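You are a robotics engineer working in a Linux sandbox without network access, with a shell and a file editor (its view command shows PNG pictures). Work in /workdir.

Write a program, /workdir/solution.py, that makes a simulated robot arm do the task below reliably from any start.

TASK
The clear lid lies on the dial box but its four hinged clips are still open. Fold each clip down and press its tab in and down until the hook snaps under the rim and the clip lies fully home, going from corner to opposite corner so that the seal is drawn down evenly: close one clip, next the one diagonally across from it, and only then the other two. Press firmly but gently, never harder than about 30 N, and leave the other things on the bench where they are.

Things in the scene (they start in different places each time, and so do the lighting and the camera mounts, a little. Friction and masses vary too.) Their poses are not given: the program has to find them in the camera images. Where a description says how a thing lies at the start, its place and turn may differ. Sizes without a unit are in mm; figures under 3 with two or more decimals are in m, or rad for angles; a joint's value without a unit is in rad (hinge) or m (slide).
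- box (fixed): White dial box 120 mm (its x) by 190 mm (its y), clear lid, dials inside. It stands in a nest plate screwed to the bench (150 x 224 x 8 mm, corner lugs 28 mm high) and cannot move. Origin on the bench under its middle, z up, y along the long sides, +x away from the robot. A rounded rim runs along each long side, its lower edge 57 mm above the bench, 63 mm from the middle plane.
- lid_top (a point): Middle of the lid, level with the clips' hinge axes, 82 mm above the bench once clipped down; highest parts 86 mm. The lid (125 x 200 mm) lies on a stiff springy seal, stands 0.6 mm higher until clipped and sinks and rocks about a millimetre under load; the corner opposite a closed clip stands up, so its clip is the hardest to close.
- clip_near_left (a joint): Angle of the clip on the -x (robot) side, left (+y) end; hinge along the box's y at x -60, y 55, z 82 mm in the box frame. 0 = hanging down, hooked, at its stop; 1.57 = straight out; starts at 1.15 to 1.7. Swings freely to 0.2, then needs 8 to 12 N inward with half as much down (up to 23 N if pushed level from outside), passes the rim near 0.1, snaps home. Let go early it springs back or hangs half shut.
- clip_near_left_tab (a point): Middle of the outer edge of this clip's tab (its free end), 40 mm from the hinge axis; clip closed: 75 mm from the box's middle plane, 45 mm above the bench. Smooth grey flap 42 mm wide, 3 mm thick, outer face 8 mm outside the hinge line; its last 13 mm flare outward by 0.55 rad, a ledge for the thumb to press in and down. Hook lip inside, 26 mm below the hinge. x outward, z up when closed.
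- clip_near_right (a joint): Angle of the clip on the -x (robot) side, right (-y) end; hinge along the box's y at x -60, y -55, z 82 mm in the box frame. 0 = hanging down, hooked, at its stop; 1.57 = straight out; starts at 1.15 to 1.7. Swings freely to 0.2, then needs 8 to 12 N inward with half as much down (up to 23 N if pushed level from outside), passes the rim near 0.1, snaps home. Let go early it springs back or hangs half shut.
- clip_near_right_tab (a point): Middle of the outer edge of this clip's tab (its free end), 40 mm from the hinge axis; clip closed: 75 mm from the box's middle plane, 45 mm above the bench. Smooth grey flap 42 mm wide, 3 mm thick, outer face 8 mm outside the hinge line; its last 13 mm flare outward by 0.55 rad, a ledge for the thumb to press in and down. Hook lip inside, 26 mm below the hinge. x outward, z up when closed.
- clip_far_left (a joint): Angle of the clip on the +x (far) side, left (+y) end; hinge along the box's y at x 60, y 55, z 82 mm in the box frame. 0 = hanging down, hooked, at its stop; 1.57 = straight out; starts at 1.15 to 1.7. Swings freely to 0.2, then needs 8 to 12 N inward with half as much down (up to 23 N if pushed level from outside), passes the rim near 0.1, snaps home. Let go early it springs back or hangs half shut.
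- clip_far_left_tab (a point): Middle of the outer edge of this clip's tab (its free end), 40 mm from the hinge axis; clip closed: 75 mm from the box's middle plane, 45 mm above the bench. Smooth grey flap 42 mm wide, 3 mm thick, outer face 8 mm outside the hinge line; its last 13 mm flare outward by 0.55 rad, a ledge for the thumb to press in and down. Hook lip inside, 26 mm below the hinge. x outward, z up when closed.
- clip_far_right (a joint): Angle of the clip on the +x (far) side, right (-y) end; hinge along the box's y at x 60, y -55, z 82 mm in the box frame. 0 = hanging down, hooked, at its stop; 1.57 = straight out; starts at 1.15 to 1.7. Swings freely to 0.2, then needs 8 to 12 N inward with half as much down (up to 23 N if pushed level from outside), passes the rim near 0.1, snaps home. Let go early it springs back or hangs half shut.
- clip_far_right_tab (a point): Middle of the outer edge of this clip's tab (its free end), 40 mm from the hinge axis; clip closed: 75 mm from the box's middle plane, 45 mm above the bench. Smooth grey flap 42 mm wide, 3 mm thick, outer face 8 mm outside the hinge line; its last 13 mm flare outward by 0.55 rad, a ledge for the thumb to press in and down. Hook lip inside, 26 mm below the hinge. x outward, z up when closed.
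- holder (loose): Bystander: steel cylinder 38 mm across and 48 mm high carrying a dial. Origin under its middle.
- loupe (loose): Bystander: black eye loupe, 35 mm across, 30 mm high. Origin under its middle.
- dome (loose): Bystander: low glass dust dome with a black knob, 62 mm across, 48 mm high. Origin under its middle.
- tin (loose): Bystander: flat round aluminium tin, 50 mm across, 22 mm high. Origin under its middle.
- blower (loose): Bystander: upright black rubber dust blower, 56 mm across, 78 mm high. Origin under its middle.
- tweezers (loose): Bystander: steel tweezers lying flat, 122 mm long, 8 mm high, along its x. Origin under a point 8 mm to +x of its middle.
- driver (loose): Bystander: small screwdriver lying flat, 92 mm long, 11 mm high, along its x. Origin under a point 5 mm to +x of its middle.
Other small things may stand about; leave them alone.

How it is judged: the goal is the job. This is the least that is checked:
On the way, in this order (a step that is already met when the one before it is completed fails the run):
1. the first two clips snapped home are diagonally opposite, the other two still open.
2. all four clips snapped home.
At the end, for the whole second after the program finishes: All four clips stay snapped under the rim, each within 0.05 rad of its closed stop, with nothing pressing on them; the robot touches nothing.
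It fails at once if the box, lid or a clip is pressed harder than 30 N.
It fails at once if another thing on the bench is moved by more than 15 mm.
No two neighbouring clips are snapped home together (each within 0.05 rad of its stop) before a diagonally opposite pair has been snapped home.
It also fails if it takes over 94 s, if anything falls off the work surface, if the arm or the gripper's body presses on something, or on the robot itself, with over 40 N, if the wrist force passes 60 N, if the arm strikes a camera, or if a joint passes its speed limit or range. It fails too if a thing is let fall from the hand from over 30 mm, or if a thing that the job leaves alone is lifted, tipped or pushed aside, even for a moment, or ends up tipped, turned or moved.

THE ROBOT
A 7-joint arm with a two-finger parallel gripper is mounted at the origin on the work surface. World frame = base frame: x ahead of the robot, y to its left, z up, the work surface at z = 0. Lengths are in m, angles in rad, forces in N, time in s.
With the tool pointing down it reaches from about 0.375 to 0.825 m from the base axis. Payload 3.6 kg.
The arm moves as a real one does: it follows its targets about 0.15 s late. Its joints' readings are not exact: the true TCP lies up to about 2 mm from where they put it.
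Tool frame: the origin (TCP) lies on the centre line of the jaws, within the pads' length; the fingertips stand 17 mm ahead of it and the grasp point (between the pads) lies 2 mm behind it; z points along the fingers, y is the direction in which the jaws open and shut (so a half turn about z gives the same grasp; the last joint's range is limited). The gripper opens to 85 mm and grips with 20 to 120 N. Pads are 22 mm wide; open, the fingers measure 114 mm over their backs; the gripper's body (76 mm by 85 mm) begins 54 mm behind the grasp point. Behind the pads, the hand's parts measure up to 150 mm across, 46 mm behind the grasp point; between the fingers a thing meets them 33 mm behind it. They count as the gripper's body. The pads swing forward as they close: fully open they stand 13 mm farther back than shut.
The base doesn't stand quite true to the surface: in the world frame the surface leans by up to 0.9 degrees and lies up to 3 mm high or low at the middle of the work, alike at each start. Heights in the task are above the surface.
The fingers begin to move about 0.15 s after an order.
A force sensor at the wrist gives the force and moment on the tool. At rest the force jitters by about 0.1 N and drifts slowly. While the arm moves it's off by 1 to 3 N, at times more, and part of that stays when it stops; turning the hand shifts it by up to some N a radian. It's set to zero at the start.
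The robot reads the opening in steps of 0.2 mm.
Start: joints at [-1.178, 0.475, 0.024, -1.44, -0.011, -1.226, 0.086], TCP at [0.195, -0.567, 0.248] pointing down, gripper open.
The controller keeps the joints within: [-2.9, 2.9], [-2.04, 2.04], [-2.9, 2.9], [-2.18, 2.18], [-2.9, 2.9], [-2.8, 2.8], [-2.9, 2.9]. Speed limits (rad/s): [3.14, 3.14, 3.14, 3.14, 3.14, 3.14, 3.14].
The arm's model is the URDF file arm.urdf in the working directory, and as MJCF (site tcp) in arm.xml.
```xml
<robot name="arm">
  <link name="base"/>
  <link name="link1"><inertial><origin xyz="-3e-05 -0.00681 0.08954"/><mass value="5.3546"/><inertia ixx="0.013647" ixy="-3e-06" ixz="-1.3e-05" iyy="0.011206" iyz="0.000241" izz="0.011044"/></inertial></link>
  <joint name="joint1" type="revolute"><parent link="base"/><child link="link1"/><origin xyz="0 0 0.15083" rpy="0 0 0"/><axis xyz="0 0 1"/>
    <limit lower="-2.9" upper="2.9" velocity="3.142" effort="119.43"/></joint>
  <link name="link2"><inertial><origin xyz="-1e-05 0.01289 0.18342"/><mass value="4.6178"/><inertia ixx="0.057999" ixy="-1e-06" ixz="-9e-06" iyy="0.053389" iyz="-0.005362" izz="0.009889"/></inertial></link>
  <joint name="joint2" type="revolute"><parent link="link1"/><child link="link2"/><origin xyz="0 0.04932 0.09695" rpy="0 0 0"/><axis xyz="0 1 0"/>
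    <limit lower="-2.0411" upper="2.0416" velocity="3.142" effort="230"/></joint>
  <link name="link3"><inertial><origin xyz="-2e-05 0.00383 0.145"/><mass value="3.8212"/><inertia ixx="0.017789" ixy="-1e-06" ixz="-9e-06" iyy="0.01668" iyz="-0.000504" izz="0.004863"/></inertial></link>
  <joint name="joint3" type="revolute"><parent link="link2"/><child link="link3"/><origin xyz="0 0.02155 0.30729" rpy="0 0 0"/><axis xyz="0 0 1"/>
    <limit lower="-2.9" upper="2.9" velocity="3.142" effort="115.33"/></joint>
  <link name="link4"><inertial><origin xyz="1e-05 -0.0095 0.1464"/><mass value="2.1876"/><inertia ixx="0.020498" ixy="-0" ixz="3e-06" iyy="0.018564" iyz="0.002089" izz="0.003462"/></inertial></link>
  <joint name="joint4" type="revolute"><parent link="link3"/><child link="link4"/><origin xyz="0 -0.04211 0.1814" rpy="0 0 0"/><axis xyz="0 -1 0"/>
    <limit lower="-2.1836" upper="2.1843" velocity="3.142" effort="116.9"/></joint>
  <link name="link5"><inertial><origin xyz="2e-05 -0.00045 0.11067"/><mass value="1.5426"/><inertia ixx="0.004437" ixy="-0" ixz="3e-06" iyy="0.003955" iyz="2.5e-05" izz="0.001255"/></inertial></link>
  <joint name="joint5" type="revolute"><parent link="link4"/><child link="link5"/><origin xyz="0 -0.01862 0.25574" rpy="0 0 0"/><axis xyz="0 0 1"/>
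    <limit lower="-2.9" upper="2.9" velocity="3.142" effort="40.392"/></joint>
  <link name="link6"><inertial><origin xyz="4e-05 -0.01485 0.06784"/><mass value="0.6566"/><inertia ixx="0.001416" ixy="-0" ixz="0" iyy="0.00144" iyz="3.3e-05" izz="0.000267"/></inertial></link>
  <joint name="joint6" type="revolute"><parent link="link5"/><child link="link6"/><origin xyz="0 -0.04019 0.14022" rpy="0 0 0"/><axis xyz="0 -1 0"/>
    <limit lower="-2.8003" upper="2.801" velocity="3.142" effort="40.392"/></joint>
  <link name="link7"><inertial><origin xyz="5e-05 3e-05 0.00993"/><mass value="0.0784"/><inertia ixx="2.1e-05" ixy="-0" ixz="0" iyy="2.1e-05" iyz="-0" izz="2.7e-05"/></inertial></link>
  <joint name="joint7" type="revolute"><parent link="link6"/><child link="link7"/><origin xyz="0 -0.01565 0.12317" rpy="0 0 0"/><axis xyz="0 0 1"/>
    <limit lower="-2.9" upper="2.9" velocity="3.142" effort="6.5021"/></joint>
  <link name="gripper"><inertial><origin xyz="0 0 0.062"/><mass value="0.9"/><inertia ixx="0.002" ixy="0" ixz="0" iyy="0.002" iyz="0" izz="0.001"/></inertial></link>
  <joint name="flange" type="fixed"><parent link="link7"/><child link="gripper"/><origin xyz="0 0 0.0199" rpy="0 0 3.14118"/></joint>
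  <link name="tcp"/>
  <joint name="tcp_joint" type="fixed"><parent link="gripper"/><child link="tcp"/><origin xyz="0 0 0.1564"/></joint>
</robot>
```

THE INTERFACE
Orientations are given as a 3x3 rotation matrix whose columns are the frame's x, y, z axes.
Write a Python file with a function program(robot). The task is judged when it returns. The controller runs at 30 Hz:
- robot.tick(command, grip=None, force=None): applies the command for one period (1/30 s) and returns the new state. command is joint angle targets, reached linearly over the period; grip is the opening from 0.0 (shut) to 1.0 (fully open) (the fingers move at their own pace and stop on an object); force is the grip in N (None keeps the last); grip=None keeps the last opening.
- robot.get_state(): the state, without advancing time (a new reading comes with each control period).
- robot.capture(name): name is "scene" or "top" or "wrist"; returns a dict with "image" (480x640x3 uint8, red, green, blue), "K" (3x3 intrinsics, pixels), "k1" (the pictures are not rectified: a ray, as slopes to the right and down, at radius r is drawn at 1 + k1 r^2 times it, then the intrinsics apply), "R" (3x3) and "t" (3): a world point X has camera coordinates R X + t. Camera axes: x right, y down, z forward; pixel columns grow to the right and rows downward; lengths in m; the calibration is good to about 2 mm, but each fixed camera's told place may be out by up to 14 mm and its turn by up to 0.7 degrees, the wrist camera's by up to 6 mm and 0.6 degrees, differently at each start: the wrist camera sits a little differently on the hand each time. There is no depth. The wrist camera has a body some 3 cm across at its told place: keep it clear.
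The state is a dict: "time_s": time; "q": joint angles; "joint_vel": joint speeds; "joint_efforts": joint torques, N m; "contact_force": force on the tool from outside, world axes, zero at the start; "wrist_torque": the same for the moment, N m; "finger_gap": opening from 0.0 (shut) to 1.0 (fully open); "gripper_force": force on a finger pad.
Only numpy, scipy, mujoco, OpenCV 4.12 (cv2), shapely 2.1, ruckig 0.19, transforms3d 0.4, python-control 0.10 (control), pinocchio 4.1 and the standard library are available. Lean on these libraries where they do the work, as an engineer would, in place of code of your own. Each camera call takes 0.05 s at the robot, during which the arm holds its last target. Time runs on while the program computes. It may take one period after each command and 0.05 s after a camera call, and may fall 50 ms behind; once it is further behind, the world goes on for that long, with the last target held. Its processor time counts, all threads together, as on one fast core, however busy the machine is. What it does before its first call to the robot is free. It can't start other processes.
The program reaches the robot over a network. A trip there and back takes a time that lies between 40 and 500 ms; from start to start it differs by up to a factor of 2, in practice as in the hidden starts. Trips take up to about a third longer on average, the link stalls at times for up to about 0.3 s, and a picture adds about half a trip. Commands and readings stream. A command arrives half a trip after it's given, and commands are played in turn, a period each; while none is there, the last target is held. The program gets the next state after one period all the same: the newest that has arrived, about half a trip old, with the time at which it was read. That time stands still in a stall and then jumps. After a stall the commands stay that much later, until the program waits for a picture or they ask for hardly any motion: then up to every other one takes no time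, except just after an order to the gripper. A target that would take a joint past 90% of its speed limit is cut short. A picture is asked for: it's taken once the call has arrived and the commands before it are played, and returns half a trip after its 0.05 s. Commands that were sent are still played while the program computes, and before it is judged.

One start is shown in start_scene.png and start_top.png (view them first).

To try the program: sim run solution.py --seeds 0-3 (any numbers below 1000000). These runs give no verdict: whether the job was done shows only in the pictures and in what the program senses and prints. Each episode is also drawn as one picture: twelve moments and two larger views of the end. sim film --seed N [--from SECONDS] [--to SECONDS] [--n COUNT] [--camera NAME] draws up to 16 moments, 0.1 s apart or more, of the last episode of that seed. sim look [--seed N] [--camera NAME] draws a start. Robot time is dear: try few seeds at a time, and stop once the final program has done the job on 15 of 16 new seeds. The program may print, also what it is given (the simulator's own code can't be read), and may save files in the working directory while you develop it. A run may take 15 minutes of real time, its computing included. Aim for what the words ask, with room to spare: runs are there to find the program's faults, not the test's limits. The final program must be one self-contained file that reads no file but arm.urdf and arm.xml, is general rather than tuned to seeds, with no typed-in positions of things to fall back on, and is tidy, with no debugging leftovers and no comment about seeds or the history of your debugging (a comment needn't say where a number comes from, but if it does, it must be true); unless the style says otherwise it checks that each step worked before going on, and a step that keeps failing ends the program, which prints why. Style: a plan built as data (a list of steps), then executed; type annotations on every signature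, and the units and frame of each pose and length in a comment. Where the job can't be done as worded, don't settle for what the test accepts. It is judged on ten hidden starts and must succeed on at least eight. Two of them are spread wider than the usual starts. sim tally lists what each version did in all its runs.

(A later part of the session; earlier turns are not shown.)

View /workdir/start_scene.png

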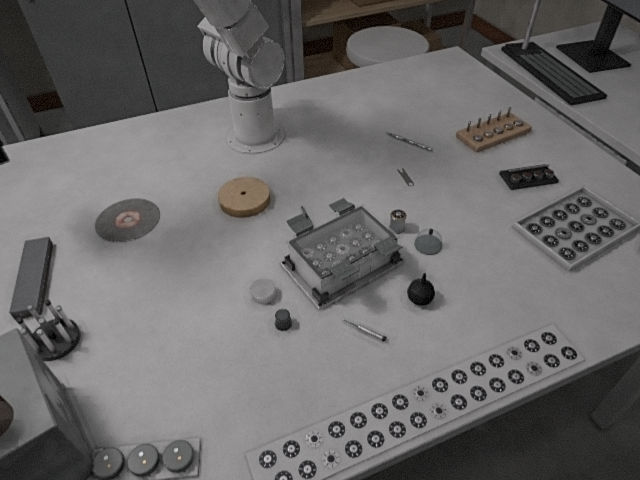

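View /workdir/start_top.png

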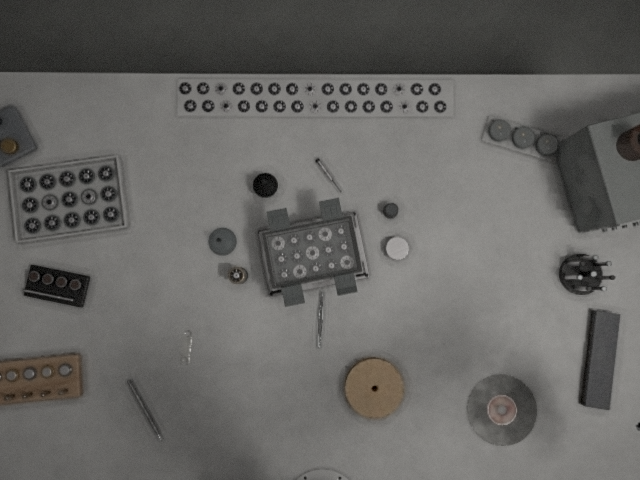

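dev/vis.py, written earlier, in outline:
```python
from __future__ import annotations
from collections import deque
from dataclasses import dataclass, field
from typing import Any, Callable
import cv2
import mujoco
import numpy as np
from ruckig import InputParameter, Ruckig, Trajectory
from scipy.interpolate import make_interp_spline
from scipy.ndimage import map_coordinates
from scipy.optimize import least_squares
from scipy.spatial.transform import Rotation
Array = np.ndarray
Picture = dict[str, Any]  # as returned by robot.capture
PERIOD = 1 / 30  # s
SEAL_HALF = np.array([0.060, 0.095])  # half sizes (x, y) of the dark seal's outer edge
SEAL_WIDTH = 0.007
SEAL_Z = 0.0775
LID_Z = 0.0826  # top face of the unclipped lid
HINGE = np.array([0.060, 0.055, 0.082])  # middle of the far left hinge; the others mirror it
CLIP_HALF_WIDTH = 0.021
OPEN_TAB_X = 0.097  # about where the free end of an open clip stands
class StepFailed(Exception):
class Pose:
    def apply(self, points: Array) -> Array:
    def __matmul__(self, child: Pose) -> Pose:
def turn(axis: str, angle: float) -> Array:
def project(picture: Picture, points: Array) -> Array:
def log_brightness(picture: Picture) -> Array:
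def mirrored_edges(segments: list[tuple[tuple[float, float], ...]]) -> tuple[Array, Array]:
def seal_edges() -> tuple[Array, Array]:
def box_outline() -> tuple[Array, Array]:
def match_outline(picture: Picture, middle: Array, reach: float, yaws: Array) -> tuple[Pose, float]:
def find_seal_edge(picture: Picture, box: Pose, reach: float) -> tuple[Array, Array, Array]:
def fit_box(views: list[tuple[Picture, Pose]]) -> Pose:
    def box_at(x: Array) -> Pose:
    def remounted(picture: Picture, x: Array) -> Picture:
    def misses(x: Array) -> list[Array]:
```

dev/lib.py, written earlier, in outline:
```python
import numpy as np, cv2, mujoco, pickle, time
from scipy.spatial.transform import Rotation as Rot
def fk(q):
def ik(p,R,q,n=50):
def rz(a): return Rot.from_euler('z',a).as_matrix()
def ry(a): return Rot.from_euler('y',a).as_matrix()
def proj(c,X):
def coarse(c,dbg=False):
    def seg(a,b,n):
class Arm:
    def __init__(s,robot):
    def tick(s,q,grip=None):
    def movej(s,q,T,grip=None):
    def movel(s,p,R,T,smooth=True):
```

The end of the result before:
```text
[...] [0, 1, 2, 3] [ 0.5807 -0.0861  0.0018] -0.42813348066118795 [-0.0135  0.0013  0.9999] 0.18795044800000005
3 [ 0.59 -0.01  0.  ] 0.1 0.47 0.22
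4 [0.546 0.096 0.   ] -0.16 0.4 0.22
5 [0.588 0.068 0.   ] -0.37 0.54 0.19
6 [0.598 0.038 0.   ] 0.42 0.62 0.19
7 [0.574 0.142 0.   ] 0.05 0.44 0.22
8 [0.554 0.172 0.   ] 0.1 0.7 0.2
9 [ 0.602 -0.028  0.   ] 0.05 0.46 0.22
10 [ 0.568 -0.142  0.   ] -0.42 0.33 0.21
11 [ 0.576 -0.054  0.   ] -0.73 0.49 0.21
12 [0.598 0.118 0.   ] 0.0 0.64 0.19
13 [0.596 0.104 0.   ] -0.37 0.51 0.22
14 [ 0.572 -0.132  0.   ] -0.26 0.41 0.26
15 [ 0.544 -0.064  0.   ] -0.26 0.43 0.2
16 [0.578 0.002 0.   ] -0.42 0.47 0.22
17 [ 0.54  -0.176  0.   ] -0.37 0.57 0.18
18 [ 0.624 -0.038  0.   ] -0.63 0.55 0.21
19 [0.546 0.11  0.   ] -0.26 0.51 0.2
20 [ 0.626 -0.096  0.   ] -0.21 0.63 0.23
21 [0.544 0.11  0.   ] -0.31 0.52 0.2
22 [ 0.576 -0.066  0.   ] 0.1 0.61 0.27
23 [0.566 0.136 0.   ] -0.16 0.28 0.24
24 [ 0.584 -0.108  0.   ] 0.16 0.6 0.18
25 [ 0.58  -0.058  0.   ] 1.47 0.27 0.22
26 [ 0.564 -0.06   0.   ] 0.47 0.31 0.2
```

```bash
cd /workdir; python - <<'E'
import sys,glob,pickle,time; sys.path.insert(0,'dev')
from vis import *
import lib
np.set_printoptions(precision=3,suppress=True,linewidth=160)
yaw=lambda b: np.arctan2(b.R[1,0],b.R[0,0])
D=[pickle.load(open(f,'rb')) for f in sorted(glob.glob('data/p1_*'))]
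for d in D: print(d['top']['K'][0,0],-d['top']['R'].T@d['top']['t'])
for s in (10,23,25,26):
  for k in (.94,.97,1,1.03,1.06):
    c=dict(d['top']); c['image']=cv2.imread(f'looks/top_{s}.png')[:,:,::-1].copy(); c['K']=c['K'].copy(); c['K'][0,0]*=k; c['K'][1,1]*=k
    b,sc=match_outline(c,np.array([.6,0]),.26,np.radians(np.arange(-90,90,3))); print(s,k,b.p,round(yaw(b),2),round(sc,2))
R=lib.ry(-np.radians(10))@lib.DOWN; p=np.array([.45,0,.051])-R@[.011,0,.017]
for q3 in np.arange(-1.2,1.21,.3):
    def r(x):
        P,Q=lib.fk(np.insert(x,2,q3)); return np.r_[P-p,Rotation.from_matrix(R@Q.T).as_rotvec()]
    print(np.insert(least_squares(r,[-q3,.5,-2,0,-.6,0]).x,2,q3))
E
```

```text
561.9012234058196 [ 0.424 -0.006  1.238]
561.9012234058196 [ 0.451 -0.02   1.223]
10 0.94 [ 0.568 -0.148  0.   ] -0.42 0.53
10 0.97 [ 0.568 -0.144  0.   ] -0.42 0.59
10 1 [ 0.568 -0.142  0.   ] -0.42 0.33
10 1.03 [ 0.572 -0.146  0.   ] -0.47 0.47
10 1.06 [ 0.578 -0.132  0.   ] -0.47 0.46
23 0.94 [0.568 0.148 0.   ] -0.21 0.55
23 0.97 [0.568 0.142 0.   ] -0.21 0.57
23 1 [0.566 0.136 0.   ] -0.16 0.28
23 1.03 [0.56  0.126 0.   ] -0.21 0.43
23 1.06 [0.56  0.122 0.   ] -0.21 0.43
25 0.94 [ 0.616 -0.096  0.   ] -0.1 0.42
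25 0.97 [ 0.616 -0.094  0.   ] -0.1 0.48
25 1 [ 0.58  -0.058  0.   ] 1.47 0.27
25 1.03 [ 0.606 -0.084  0.   ] -0.1 0.41
25 1.06 [ 0.606 -0.082  0.   ] -0.1 0.52
26 0.94 [ 0.562 -0.062  0.   ] 0.47 0.53
26 0.97 [ 0.564 -0.062  0.   ] 0.47 0.58
26 1 [ 0.564 -0.06   0.   ] 0.47 0.31
26 1.03 [ 0.572 -0.062  0.   ] 0.47 0.52
26 1.06 [ 0.566 -0.05   0.   ] 0.47 0.46
[ 0.805  0.986 -1.2   -1.973  1.278 -0.956 -1.022]
[ 0.714  0.737 -0.9   -2.008  0.99  -0.677 -0.8  ]
[ 0.557  0.566 -0.6   -2.067  0.656 -0.501 -0.505]
[ 0.355  0.452 -0.3   -2.148  0.294 -0.399 -0.167]
[ 0.119  0.378  0.    -2.239 -0.06  -0.351  0.174]
[-0.137  0.336  0.3   -2.326 -0.37  -0.342  0.479]
[-0.395  0.321  0.6   -2.398 -0.619 -0.363  0.735]
[-0.643  0.336  0.9   -2.455 -0.811 -0.415  0.947]
[-0.868  0.394  1.2   -2.497 -0.957 -0.513  1.127]
```

```bash
cd /workdir; python - <<'E'
import sys,glob,pickle,time; sys.path.insert(0,'dev')
from vis import *
np.set_printoptions(precision=3,suppress=True,linewidth=160)
yaw=lambda b: np.arctan2(b.R[1,0],b.R[0,0])
d=pickle.load(open(sorted(glob.glob('data/p1_*'))[1],'rb'))
for s,y in ((10,-.42),(25,-.1)):
  for k in np.arange(.97,1.031,.005):
    c=dict(d['top']); c['image']=cv2.imread(f'looks/top_{s}.png')[:,:,::-1].copy(); c['K']=c['K'].copy(); c['K'][0,0]*=k; c['K'][1,1]*=k
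    print(s,round(k,3),np.array([match_outline(c,np.array([.6,0]),.26,[y+e])[1] for e in np.arange(-.06,.061,.02)]))
ims=[cv2.resize(cv2.imread(f'looks/top_{s}.png')[150:330,200:480],None,fx=3,fy=3,interpolation=cv2.INTER_CUBIC) for s in (10,23,25,26)]
cv2.imwrite('pics/z.png',cv2.convertScaleAbs(np.vstack([np.hstack(ims[:2]),np.hstack(ims[2:])]),alpha=1.6))
E
```

View /workdir/pics/z.png

```text
10 0.97 [0.558 0.613 0.62  0.59  0.518 0.412 0.339]
10 0.975 [0.546 0.605 0.616 0.581 0.503 0.398 0.322]
10 0.98 [0.523 0.589 0.6   0.556 0.471 0.37  0.313]
10 0.985 [0.467 0.541 0.555 0.503 0.424 0.343 0.291]
10 0.99 [0.434 0.501 0.511 0.468 0.389 0.319 0.271]
10 0.995 [0.373 0.448 0.464 0.415 0.338 0.29  0.261]
10 1.0 [0.31  0.35  0.372 0.337 0.28  0.254 0.24 ]
10 1.005 [0.302 0.33  0.342 0.305 0.26  0.234 0.22 ]
10 1.01 [0.33  0.353 0.363 0.33  0.283 0.24  0.223]
10 1.015 [0.374 0.395 0.399 0.365 0.324 0.275 0.242]
10 1.02 [0.41  0.441 0.452 0.409 0.361 0.302 0.268]
10 1.025 [0.427 0.463 0.481 0.443 0.385 0.323 0.279]
10 1.03 [0.452 0.488 0.496 0.451 0.395 0.336 0.285]
25 0.97 [0.383 0.447 0.479 0.482 0.465 0.445 0.384]
25 0.975 [0.358 0.421 0.453 0.454 0.434 0.416 0.369]
25 0.98 [0.333 0.391 0.432 0.447 0.427 0.382 0.348]
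25 0.985 [0.311 0.359 0.404 0.424 0.405 0.362 0.325]
25 0.99 [0.286 0.316 0.35  0.369 0.356 0.331 0.313]
25 0.995 [0.261 0.275 0.287 0.301 0.296 0.288 0.293]
25 1.0 [0.221 0.231 0.234 0.247 0.239 0.249 0.264]
25 1.005 [0.208 0.204 0.222 0.235 0.23  0.224 0.245]
25 1.01 [0.221 0.236 0.261 0.252 0.244 0.23  0.243]
25 1.015 [0.267 0.294 0.308 0.285 0.284 0.268 0.272]
25 1.02 [0.308 0.342 0.36  0.341 0.34  0.318 0.292]
25 1.025 [0.341 0.376 0.393 0.385 0.384 0.354 0.308]
25 1.03 [0.379 0.406 0.424 0.42  0.418 0.381 0.329]
```

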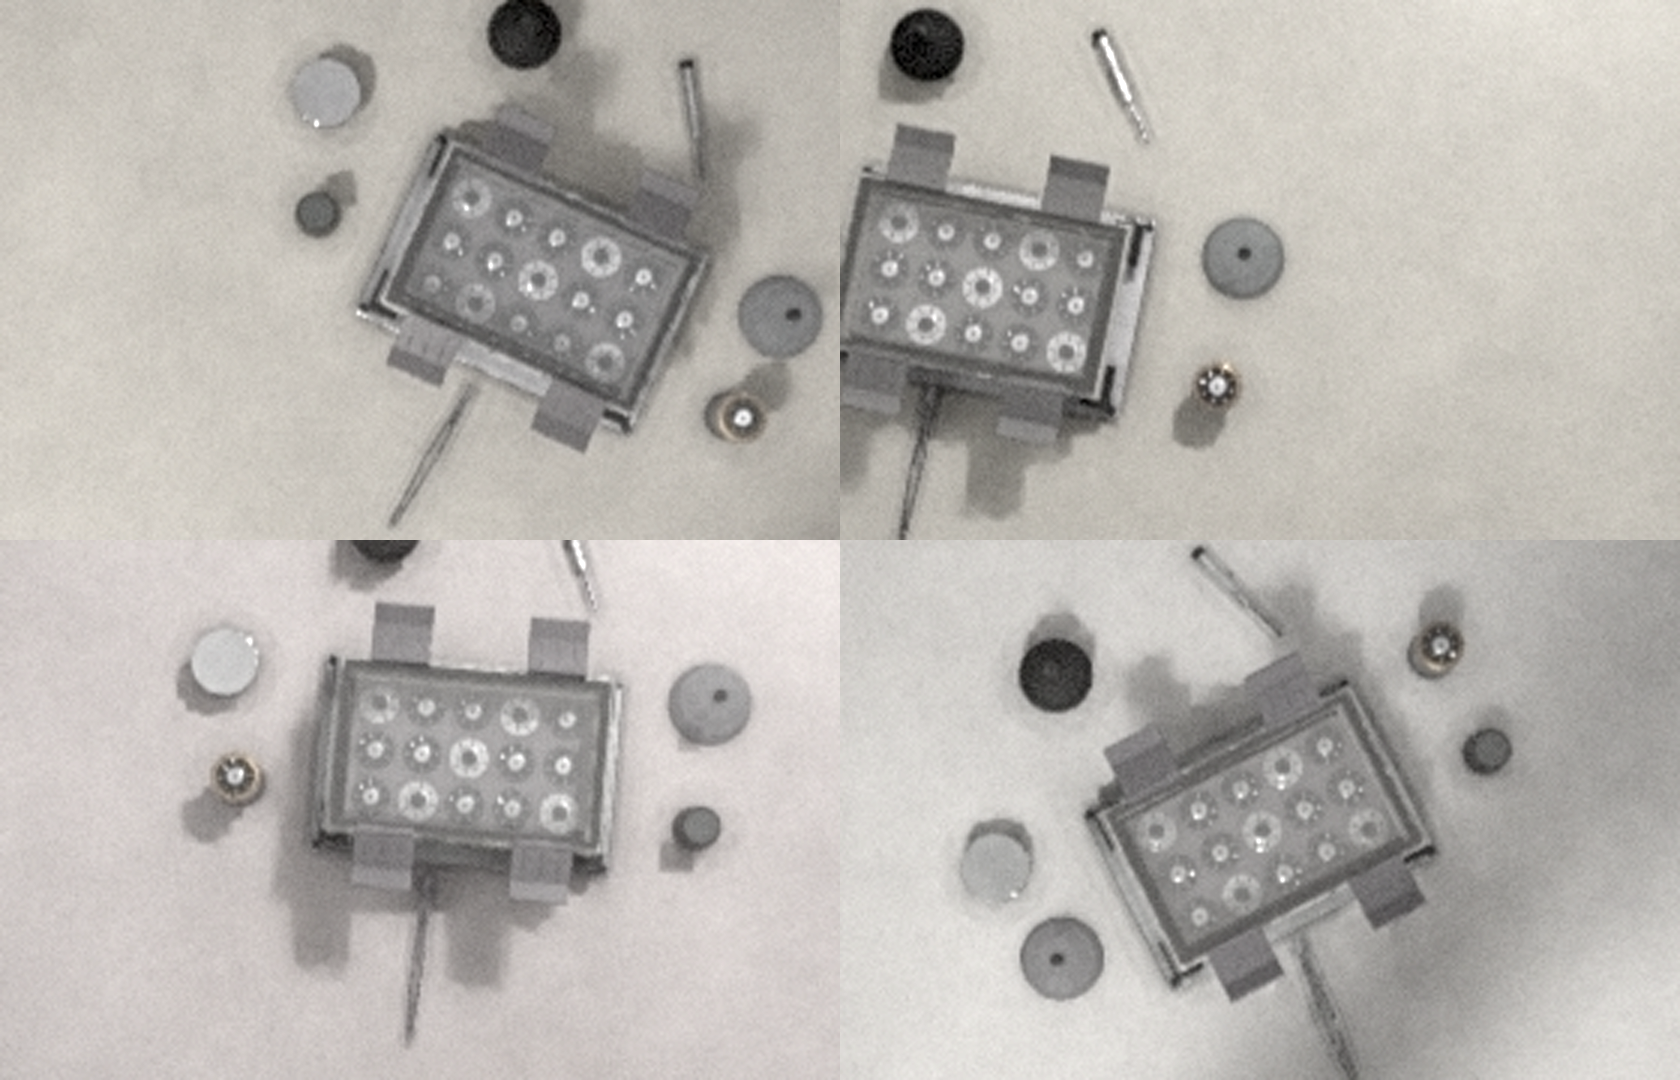

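```bash
cd /workdir; cat > dev/part_arm.py <<'E'

# --------------------------------------------------------------------------- arm

ELBOW_SWING = -0.6  # rad, joint 3 is held here, which leaves the elbow room at the near clips
POSTURE = np.array([0.55, 0.6, ELBOW_SWING, -1.7, 0.5, -1.0, -0.3])  # rad, seeds the inverse kinematics
JOINT_MARGIN = 0.02  # rad
DOWN = np.diag([1.0, -1.0, -1.0])  # tool axes with the fingers pointing down


class Arm:
    """Kinematics and streamed motion with the gripper shut. Poses are the TCP's, world frame."""

    def __init__(self, robot: Any) -> None:
        self.model = mujoco.MjModel.from_xml_path("arm.xml")
        self.data = mujoco.MjData(self.model)
        self.robot = robot
        self.state = robot.get_state()
        self.target = np.array(self.state["q"])  # rad, last joint target sent
        self.forces: deque[Array] = deque([self.state["contact_force"]], maxlen=8)  # N, world axes

    def tcp(self, q: Array) -> Pose:
        self.data.qpos[:] = q
        mujoco.mj_kinematics(self.model, self.data)
        return Pose(self.data.site_xpos[0].copy(), self.data.site_xmat[0].reshape(3, 3).copy())

    def solve(self, goal: Pose, seed: Array) -> Array:
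        """Joint angles (rad) near the seed that put the TCP at the goal."""
        q, jacobian = seed.copy(), np.zeros((6, 7))
        low, high = self.model.jnt_range.T
        for _ in range(60):
            now = self.tcp(q)
            error = np.concatenate([goal.p - now.p, Rotation.from_matrix(goal.R @ now.R.T).as_rotvec()])
            if np.abs(error).max() < 1e-6:
                if np.all((low + JOINT_MARGIN < q) & (q < high - JOINT_MARGIN)):
                    return q
                break
            mujoco.mj_comPos(self.model, self.data)
            mujoco.mj_jacSite(self.model, self.data, jacobian[:3], jacobian[3:], 0)
            change = np.insert(np.linalg.solve(np.delete(jacobian, 2, axis=1), error), 2, 0.0)
            q += change / max(1.0, np.abs(change).max() / 0.3)
        raise StepFailed(f"the arm cannot reach {goal.p.round(3)} m")

    def send(self, q: Array) -> None:
        self.target = q
        self.state = self.robot.tick(q, grip=0.0)
        self.forces.append(self.state["contact_force"])

    def step_to(self, goal: Pose) -> None:
        self.send(self.solve(goal, self.target))

    def hold(self, seconds: float) -> None:
        for _ in range(round(seconds / PERIOD)):
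            self.send(self.target)

    def swing_to(self, goal: Pose) -> None:
        """Move in joint space; for long moves well above the bench."""
        request, motion = InputParameter(7), Trajectory(7)
        request.current_position = self.target
        request.target_position = self.solve(goal, POSTURE)
        request.max_velocity, request.max_acceleration, request.max_jerk = [1.3] * 7, [2.5] * 7, [8.0] * 7
        Ruckig(7).calculate(request, motion)
        for time in np.arange(PERIOD, motion.duration + PERIOD, PERIOD):
            self.send(np.array(motion.at_time(min(time, motion.duration))[0]))
E
cat > dev/exp1_body.py <<'E'

import pickle,time
from scipy.spatial.transform import Slerp
class Rec:
    def __init__(s,r): s.r=r; s.log=[]; s.tag=0
    def get_state(s): return s.r.get_state()
    def capture(s,n): return s.r.capture(n)
    def tick(s,q,**k):
        st=s.r.tick(q,**k); s.log.append(np.r_[st['time_s'],s.tag,q,st['q'],st['contact_force'],st['wrist_torque']]); return st
def line(arm,goal,T):
    a=arm.tcp(arm.target); n=int(T*30); sl=Slerp([0,1],Rotation.from_matrix([a.R,goal.R]))
    for i in range(1,n+1):
        u=i/n; u=10*u**3-15*u**4+6*u**5; arm.step_to(Pose(a.p+(goal.p-a.p)*u,sl(min(u,1)).as_matrix()))
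def view(box,yaw):
    Z=Pose(np.zeros(3),turn('z',yaw)); return box@Z@Pose(np.array([-.085,0,.18]),turn('y',-.32)@DOWN)
def finger(box,sx,sy,e,lean=.21):
    R=turn('y',sx*lean)@DOWN
    return box@Pose(np.array([sx*(.06+e[0]),sy*.055,.082+e[1]])-R@[-sx*.011,0,.017],R)
def onclip(a,o=.0114,d=.0313): return np.array([o*np.cos(a)+d*np.sin(a),o*np.sin(a)-d*np.cos(a)])
def creep(arm,path,v,fmax,smax):
    arm.hold(1.0); f0=np.mean(arm.forces,0); s=0; t=arm.state['time_s']
    while s<smax and np.linalg.norm(arm.state['contact_force']-f0)<fmax:
        if arm.state['time_s']>t: s+=v/30
        t=arm.state['time_s']; arm.step_to(path(s))
    arm.hold(1.0); print('creep',s,arm.state['contact_force']-f0,arm.tcp(arm.state['q']).p,arm.state['time_s'])
def program(robot):
    r=Rec(robot); arm=Arm(r); pics=[]
    box,s=match_outline(r.capture('top'),np.array([.6,0]),.26,np.radians(np.arange(-90,90,3))); V=[]
    for yaw in(-np.pi/2,0):
        arm.swing_to(view(box,yaw)); arm.hold(.3); p=r.capture('wrist')
        box,s=match_outline(p,box.p,.04,np.arctan2(box.R[1,0],box.R[0,0])+np.radians(np.arange(-6,6.1,1))); V.append((p,box))
    box=fit_box(V); print(box,arm.state['time_s'])
    P=lambda z,x=0,y=0: box@Pose(np.array([x,y,z+.017]),DOWN)
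    line(arm,P(.12),1.2); line(arm,P(.093),.8); r.tag=1
    creep(arm,lambda s:P(.093-s),.002,3,.02); r.tag=0
    line(arm,P(.13),.8)
    line(arm,P(.13,.105,-.005),1.2); line(arm,P(.13,0,0),1.2)
    for k,(sx,sy) in enumerate([(-1,1),(1,-1)]):
        line(arm,finger(box,sx,sy,[.015,.042]),1.8); r.tag=2+k*10
        line(arm,finger(box,sx,sy,onclip(2.2)),.6)
        for i in range(1,76):
            u=i/75; u=3*u*u-2*u**3; arm.step_to(finger(box,sx,sy,onclip(2.2-1.85*u)))
        r.tag=3+k*10
        creep(arm,lambda s:finger(box,sx,sy,onclip(.35-s/.0333)),.0015,17,.0145); r.tag=4+k*10
        pics.append(r.capture('wrist'))
        line(arm,finger(box,sx,sy,onclip(.4)),1.5); r.tag=0
        line(arm,finger(box,sx,sy,[.022,.042]),1.2); pics.append(r.capture('wrist'))
    pickle.dump(dict(log=np.array(r.log),box=(box.p,box.R),pics=pics),open('data/e1_%d.pkl'%(time.time()*1000),'wb'))
E
cat dev/part_head.py dev/part_vision.py dev/part_arm.py dev/exp1_body.py | sed 's/#DBG //' > dev/exp1.py; sim run dev/exp1.py --seeds 1
```

```text
seed 1: ran (66.19 s, 0.28 s of it while the program computed)
  peaks (forces smoothed over 0.04 s; joint_speed as a share of its limit): {'wrist_N': 10.55, 'joint_speed': 0.42}
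  printed:
    fit [ 0.003  -0.0024 -0.0013 -0.0045 -0.0058 -0.0004 -0.0024  0.0022  0.0013
     -0.0009 -0.0025 -0.0005] 0.9846938775510204 [np.float64(0.25), np.float64(0.0)]
    Pose(p=array([ 0.57295051,  0.04161572, -0.00129305]), R=array([[ 0.90644771, -0.42227893, -0.00574934],
           [ 0.42230517,  0.90644242,  0.0045252 ],
           [ 0.00330055, -0.00652983,  0.99997323]])) 7.325
    creep 0.01419999999999994 [-0.2358368   0.98975608 10.52096432] [0.57238967 0.04204719 0.0958515 ] 19.3833
    creep 0.01454999999999994 [ 0.21754781  0.21846374 -0.0456423 ] [0.47418064 0.05667751 0.06224516] 39.3583
    creep 0.01454999999999994 [7.51339371 1.35950787 2.03137486] [0.6724862  0.02795242 0.06416432] 60.3917
seed 1 drawn, picture: /workdir/pics/film_4_1.png
1 run
```

```bash
cd /workdir; cat > dev/pl.py <<'E'
import sys,glob; sys.path.insert(0,'dev')
from lib import *
import matplotlib; matplotlib.use('Agg'); import matplotlib.pyplot as plt
d=pickle.load(open(sorted(glob.glob('data/e1_*'))[-1],'rb')); L=d['log']; bp,bR=d['box']
def tip(q,sx):
    p,R=fk(q); return (p+R@[-sx*.011,0,.017]-bp)@bR*1e3
fig,ax=plt.subplots(3,3,figsize=(18,12))
for c,(tags,sx) in enumerate([((1,),0),((3,4),-1),((13,14),1)]):
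    l=L[np.isin(L[:,1],tags)]; F=(l[:,16:19]-l[25:30,16:19].mean(0))@bR; C=np.array([tip(q,sx) for q in l[:,2:9]]); Mm=np.array([tip(q,sx) for q in l[:,9:16]])
    ax[0,c].plot(l[:,0],F); ax[1,c].plot(l[25:,0],(C-C[25])[25:],'--'); ax[1,c].plot(l[25:,0],(Mm-C[25])[25:]); k=0 if sx else 2
    ax[2,c].plot(Mm[25:,k],F[25:],'.-')
    for a in ax[:,c]: a.grid()
plt.tight_layout(); plt.savefig('pics/z.png')
im=[p['image'][:,:,::-1] for p in d['pics']]; cv2.imwrite('pics/z2.png',np.vstack([np.hstack(im[:2]),np.hstack(im[2:4])]))
E
python dev/pl.py
```

View /workdir/pics/z.png

View /workdir/pics/z2.png

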